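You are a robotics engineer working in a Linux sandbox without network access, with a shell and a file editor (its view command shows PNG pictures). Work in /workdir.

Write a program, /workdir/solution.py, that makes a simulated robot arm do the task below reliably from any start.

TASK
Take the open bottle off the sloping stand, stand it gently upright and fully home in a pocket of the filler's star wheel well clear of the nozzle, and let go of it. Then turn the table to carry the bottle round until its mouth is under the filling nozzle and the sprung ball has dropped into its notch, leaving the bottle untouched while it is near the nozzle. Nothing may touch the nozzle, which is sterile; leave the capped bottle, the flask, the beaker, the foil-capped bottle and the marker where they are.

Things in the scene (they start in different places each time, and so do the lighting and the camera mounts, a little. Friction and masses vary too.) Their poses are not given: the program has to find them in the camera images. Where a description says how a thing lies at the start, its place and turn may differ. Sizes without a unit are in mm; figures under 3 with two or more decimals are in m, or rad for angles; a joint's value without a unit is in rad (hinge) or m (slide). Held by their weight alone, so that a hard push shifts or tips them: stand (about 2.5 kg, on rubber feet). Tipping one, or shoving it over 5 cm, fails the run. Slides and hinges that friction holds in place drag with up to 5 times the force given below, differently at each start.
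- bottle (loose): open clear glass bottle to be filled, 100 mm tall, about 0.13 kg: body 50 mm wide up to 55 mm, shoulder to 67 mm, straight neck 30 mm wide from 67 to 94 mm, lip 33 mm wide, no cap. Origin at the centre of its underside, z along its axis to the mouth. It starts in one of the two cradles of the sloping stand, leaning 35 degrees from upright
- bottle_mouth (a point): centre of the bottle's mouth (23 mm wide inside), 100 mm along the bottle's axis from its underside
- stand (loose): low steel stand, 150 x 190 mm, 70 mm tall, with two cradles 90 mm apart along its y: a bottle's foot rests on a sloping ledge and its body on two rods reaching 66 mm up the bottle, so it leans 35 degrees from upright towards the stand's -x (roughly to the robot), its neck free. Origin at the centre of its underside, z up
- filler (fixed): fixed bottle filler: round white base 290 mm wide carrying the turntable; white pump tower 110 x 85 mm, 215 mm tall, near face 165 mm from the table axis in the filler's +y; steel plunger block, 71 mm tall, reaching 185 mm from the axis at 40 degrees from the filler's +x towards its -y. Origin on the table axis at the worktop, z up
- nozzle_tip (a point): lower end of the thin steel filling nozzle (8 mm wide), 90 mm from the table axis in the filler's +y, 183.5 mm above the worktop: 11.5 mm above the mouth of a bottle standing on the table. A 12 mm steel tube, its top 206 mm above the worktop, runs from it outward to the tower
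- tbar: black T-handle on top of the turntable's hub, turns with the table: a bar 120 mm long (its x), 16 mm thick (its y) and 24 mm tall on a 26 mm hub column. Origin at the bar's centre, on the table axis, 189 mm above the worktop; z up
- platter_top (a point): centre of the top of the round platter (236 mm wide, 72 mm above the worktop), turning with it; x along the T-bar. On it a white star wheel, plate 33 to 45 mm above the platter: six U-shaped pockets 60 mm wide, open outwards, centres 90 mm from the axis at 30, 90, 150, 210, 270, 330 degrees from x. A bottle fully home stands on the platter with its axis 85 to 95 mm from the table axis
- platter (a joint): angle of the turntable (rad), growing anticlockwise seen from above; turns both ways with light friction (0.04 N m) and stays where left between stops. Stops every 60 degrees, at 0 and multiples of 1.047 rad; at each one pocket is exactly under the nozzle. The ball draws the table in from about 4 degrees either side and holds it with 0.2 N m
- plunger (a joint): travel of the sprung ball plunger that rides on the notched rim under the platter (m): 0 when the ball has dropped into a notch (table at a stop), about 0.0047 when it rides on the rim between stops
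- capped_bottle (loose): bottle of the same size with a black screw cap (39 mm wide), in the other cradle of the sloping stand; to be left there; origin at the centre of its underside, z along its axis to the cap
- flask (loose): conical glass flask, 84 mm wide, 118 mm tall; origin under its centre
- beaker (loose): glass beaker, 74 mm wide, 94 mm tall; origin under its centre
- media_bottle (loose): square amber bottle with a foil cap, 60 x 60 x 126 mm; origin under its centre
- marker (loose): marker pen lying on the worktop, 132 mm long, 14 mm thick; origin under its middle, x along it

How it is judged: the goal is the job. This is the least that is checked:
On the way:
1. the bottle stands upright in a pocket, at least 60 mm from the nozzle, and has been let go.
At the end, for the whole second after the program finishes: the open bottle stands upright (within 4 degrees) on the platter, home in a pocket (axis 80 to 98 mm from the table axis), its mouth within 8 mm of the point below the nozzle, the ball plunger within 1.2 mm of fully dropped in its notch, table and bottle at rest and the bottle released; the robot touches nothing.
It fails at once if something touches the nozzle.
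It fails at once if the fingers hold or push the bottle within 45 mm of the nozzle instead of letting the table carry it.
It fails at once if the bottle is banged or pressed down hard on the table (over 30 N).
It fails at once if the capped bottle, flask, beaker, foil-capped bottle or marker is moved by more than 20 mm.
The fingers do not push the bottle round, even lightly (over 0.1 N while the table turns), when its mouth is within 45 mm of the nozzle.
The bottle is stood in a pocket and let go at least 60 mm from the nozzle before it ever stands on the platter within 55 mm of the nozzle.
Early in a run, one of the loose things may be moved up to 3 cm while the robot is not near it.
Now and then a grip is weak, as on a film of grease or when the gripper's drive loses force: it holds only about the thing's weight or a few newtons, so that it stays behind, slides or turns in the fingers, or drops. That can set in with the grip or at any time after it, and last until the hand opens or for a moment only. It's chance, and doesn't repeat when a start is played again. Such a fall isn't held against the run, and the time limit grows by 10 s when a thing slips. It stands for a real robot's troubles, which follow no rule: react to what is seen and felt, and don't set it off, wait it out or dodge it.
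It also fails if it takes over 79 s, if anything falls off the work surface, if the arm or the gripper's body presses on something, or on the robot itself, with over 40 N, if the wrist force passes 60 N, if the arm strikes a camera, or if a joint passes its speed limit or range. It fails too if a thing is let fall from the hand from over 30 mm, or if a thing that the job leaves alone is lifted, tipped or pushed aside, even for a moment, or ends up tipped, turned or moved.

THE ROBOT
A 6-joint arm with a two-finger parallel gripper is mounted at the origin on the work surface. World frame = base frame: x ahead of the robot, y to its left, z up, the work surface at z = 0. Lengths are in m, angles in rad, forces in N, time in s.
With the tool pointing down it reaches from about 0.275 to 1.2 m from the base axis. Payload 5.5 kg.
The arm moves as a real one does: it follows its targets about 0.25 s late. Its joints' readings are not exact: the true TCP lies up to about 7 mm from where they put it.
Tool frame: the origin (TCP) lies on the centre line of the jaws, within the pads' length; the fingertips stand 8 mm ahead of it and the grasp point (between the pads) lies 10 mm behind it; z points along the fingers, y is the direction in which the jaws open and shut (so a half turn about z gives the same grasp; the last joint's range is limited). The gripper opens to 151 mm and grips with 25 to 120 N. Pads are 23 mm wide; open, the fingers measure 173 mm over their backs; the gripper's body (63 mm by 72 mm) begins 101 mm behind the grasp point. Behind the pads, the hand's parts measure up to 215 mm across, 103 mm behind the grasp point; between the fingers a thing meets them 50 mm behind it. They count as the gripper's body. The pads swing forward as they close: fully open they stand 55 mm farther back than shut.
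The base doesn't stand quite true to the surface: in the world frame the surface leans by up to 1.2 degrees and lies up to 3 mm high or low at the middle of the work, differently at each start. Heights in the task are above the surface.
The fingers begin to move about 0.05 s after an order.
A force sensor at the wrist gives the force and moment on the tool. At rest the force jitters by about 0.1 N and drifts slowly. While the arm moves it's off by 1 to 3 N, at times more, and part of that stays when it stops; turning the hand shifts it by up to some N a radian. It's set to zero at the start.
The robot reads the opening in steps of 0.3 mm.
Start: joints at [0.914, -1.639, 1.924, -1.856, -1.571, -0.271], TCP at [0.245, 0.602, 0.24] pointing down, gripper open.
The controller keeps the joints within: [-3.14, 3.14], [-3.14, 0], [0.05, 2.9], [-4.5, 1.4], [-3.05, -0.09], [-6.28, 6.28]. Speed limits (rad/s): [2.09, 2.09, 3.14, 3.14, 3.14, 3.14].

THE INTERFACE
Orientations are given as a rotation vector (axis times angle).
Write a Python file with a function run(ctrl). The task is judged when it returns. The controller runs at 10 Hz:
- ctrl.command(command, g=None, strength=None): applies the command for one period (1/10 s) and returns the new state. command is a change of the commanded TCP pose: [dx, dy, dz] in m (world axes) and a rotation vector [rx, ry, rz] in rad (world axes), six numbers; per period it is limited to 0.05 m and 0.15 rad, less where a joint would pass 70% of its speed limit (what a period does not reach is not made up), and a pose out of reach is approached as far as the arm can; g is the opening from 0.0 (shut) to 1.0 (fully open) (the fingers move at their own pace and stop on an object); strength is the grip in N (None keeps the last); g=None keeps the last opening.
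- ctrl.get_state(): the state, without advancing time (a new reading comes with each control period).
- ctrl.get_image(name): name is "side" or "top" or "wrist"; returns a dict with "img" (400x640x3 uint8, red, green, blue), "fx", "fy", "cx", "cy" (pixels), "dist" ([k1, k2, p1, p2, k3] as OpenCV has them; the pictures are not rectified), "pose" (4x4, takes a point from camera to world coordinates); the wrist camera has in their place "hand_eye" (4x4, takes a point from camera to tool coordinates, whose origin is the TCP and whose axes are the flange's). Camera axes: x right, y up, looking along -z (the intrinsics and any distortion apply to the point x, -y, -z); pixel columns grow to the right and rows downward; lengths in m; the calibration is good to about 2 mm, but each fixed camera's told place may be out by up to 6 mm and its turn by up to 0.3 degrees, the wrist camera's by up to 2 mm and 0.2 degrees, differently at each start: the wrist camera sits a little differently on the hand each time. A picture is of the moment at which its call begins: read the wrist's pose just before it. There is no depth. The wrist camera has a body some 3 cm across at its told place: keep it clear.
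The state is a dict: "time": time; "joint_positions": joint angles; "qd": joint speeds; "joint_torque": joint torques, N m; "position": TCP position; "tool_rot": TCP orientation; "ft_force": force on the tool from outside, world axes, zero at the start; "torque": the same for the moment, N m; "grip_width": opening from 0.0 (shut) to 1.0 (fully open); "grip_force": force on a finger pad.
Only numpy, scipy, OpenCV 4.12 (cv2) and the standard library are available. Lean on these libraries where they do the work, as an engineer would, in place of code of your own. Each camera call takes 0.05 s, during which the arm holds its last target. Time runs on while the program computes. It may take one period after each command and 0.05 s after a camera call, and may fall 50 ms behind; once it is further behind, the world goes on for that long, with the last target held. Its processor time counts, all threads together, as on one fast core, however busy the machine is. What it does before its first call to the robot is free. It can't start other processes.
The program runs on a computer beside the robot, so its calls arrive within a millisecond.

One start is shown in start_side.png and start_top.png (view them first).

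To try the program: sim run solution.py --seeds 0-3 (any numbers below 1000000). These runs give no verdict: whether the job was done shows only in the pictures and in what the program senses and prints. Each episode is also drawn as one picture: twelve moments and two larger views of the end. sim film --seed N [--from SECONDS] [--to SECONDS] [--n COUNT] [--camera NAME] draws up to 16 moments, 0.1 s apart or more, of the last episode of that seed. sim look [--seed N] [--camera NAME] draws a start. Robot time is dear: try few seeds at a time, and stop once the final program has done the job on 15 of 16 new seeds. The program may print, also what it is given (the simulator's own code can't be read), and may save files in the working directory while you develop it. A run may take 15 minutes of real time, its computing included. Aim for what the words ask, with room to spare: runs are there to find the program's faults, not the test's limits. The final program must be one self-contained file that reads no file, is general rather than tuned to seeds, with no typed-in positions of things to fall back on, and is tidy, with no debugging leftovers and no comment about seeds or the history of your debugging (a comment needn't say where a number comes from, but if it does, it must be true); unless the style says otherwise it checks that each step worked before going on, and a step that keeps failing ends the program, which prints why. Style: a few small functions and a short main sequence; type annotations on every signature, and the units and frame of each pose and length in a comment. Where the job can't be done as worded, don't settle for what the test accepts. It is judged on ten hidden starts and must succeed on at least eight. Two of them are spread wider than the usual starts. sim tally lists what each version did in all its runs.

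View /workdir/start_side.png

View /workdir/start_top.png

```bash
cd /workdir; ls -la; sim --help; sim run --help; sim film --help; sim look --help; nproc; python3 -c "import sys,numpy,scipy,cv2;print(sys.version,numpy.__version__,scipy.__version__,cv2.__version__)"
```

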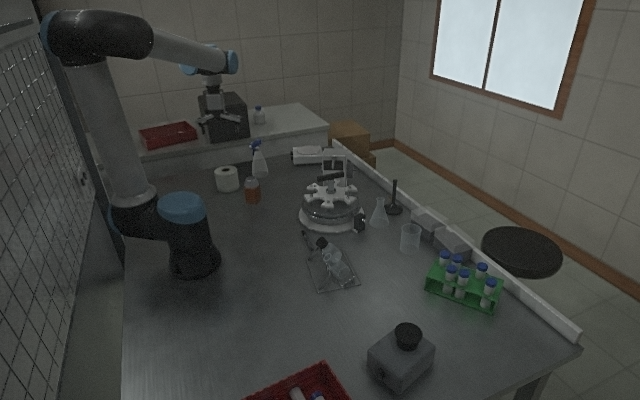

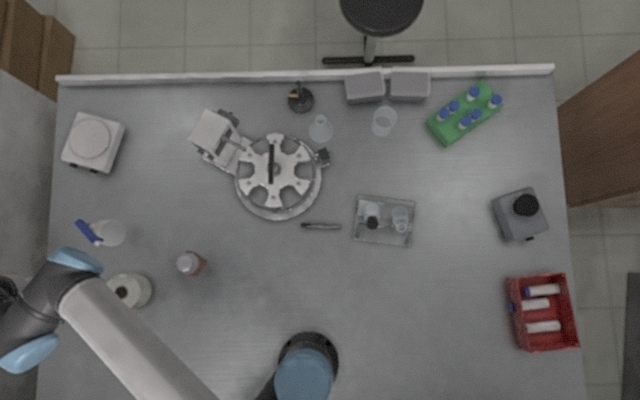

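```text
total 672
drwxr-xr-x  3 agent agent   4096 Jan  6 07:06 .
drwxr-xr-x 23 root  root    4096 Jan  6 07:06 ..
drwxr-xr-x  2 agent agent   4096 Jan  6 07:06 pics
-rw-r--r--  1 agent agent 346952 Jan  1  1970 start_side.png
-rw-r--r--  1 agent agent 323885 Jan  1  1970 start_top.png
usage: sim [-h] {run,look,film,tally} ...

positional arguments:
  {run,look,film,tally}

options:
  -h, --help            show this help message and exit
usage: sim run [-h] [--seeds SEEDS] [--film] program

positional arguments:
  program

options:
  -h, --help     show this help message and exit
  --seeds SEEDS
  --film
usage: sim film [-h] [--seed SEED] [--from START] [--to STOP] [--n N]
                [--camera CAMERA]

options:
  -h, --help       show this help message and exit
  --seed SEED
  --from START
  --to STOP
  --n N
  --camera CAMERA
usage: sim look [-h] [--seed SEED] [--camera CAMERA]

options:
  -h, --help       show this help message and exit
  --seed SEED
  --camera CAMERA
4
3.13.15 (main, Aug  5 2026, 12:25:43) [GCC 15.3.0] 2.3.5 1.16.1 4.12.0
```

```bash
cd /workdir; mkdir -p d; cat > grab.py <<'E'
import pickle, numpy as np, time, os
def run(ctrl):
    s=ctrl.get_state()
    out={'s':s}
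    for n in ['side','top','wrist']:
        out[n]=[ctrl.get_image(n) for _ in range(3)]
    print(s)
    for n in ['side','top','wrist']:
        print(n,{k:v for k,v in out[n][0].items() if k!='img'})
    k=len([f for f in os.listdir('d') if f.startswith('g')])
    pickle.dump(out,open('d/g_%d.pkl'%int(time.time()*1000),'wb'))
E
time sim run grab.py --seeds 0; ls d pics; sim look --seed 1 --camera top; sim look --seed 1 --camera wrist; sim tally
```

```text
seed 0: ran (1.75 s)
  peaks (forces smoothed over 0.04 s; joint_speed as a share of its limit): {'wrist_N': 0.03, 'joint_speed': 0.0}
  printed:
    {'time': 0.0, 'joint_positions': array([ 0.91398647, -1.6387073 ,  1.92422596, -1.85629489, -1.57079997,
           -0.2710354 ]), 'qd': array([ 0.00045093, -0.00047679, -0.00139137, -0.0003696 , -0.00109671,
            0.00035297]), 'joint_torque': array([ 5.02668114e-03, -4.13429117e+01, -4.69220684e+01, -4.50486000e+00,
           -2.87087776e-02,  9.86196784e-03]), 'position': array([0.24460425, 0.60221972, 0.23999749]), 'tool_rot': array([ 2.60607201e+00,  1.75440345e+00, -2.81393150e-05]), 'ft_force': array([0., 0., 0.]), 'torque': array([-3.72108151e-05, -5.23568056e-04,  3.16711762e-04]), 'grip_force': 0.0, 'grip_width': 0.9990716180371354}
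    side {'fx': 378.1627042215069, 'fy': 378.1627042215069, 'cx': 322.5370569775023, 'cy': 208.80546185709488, 'dist': array([-0.02544962,  0.        ,  0.        ,  0.        ,  0.        ]), 'pose': array([[ 0.92455652,  0.21214516, -0.31652752,  0.02427519],
           [-0.38064398,  0.47610372, -0.79273918, -1.23307003],
           [-0.01747585,  0.85341647,  0.52093658,  0.90115361],
           [ 0.        ,  0.        ,  0.        ,  1.        ]])}
    top {'fx': 455.377929490401, 'fy': 455.377929490401, 'cx': 318.6422699999581, 'cy': 202.53682119927177, 'dist': array([0.02581373, 0.        , 0.        , 0.        , 0.        ]), 'pose': array([[ 0.01095167,  0.98720159, -0.15910085,  0.27006842],
           [-0.99988721,  0.0091763 , -0.0118892 , -0.07557846],
           [-0.01027708,  0.15921311,  0.98719074,  1.50153106],
           [ 0.        ,  0.        ,  0.        ,  1.        ]])}
    wrist {'fx': 374.2209161948012, 'fy': 374.2209161948012, 'cx': 321.597722869987, 'cy': 203.5609953927291, 'dist': array([-0.05801564,  0.        ,  0.        ,  0.        ,  0.        ]), 'hand_eye': array([[ 3.29437346e-06,  9.47397629e-01,  3.20058952e-01,
             8.61747130e-02],
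           [ 9.99999381e-01,  3.53026764e-04, -1.05527775e-03,
            -9.02736740e-03],
           [-1.11275701e-03,  3.20058757e-01, -9.47397041e-01,
            -2.15095158e-01],
           [ 0.00000000e+00,  0.00000000e+00,  0.00000000e+00,
             1.00000000e+00]])}
1 run
d:
g_1799219202174.pkl

pics:
picture: /workdir/pics/look_1.png
picture: /workdir/pics/look_2.png
version 1, grab.py: 1 runs, on seeds 0; peak wrist force 0 N, highest fall 0 mm, largest shift of a thing to be left alone 0 mm
The program as it stands hasn't run.

real	0m7.176s
user	0m0.033s
sys	0m0.012s
```

View /workdir/pics/look_1.png

View /workdir/pics/look_2.png

```bash
cd /workdir; for i in 2 3 4 5 6 7 8 9 10 11 12 13; do sim look --seed $i --camera top; done; python3 -c "
import cv2;print(cv2.imread('pics/look_3.png').shape)"
```

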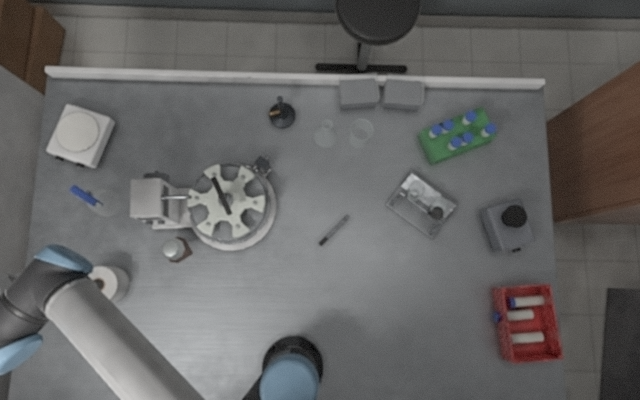

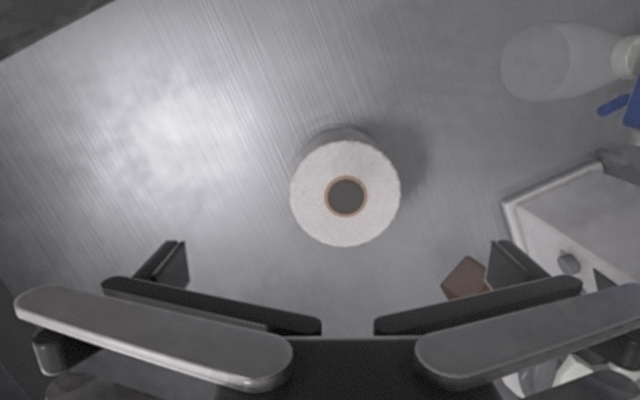

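```text
picture: /workdir/pics/look_3.png
picture: /workdir/pics/look_4.png
picture: /workdir/pics/look_5.png
picture: /workdir/pics/look_6.png
picture: /workdir/pics/look_7.png
picture: /workdir/pics/look_8.png
picture: /workdir/pics/look_9.png
picture: /workdir/pics/look_10.png
picture: /workdir/pics/look_11.png
picture: /workdir/pics/look_12.png
picture: /workdir/pics/look_13.png
picture: /workdir/pics/look_14.png
(400, 640, 3)
```

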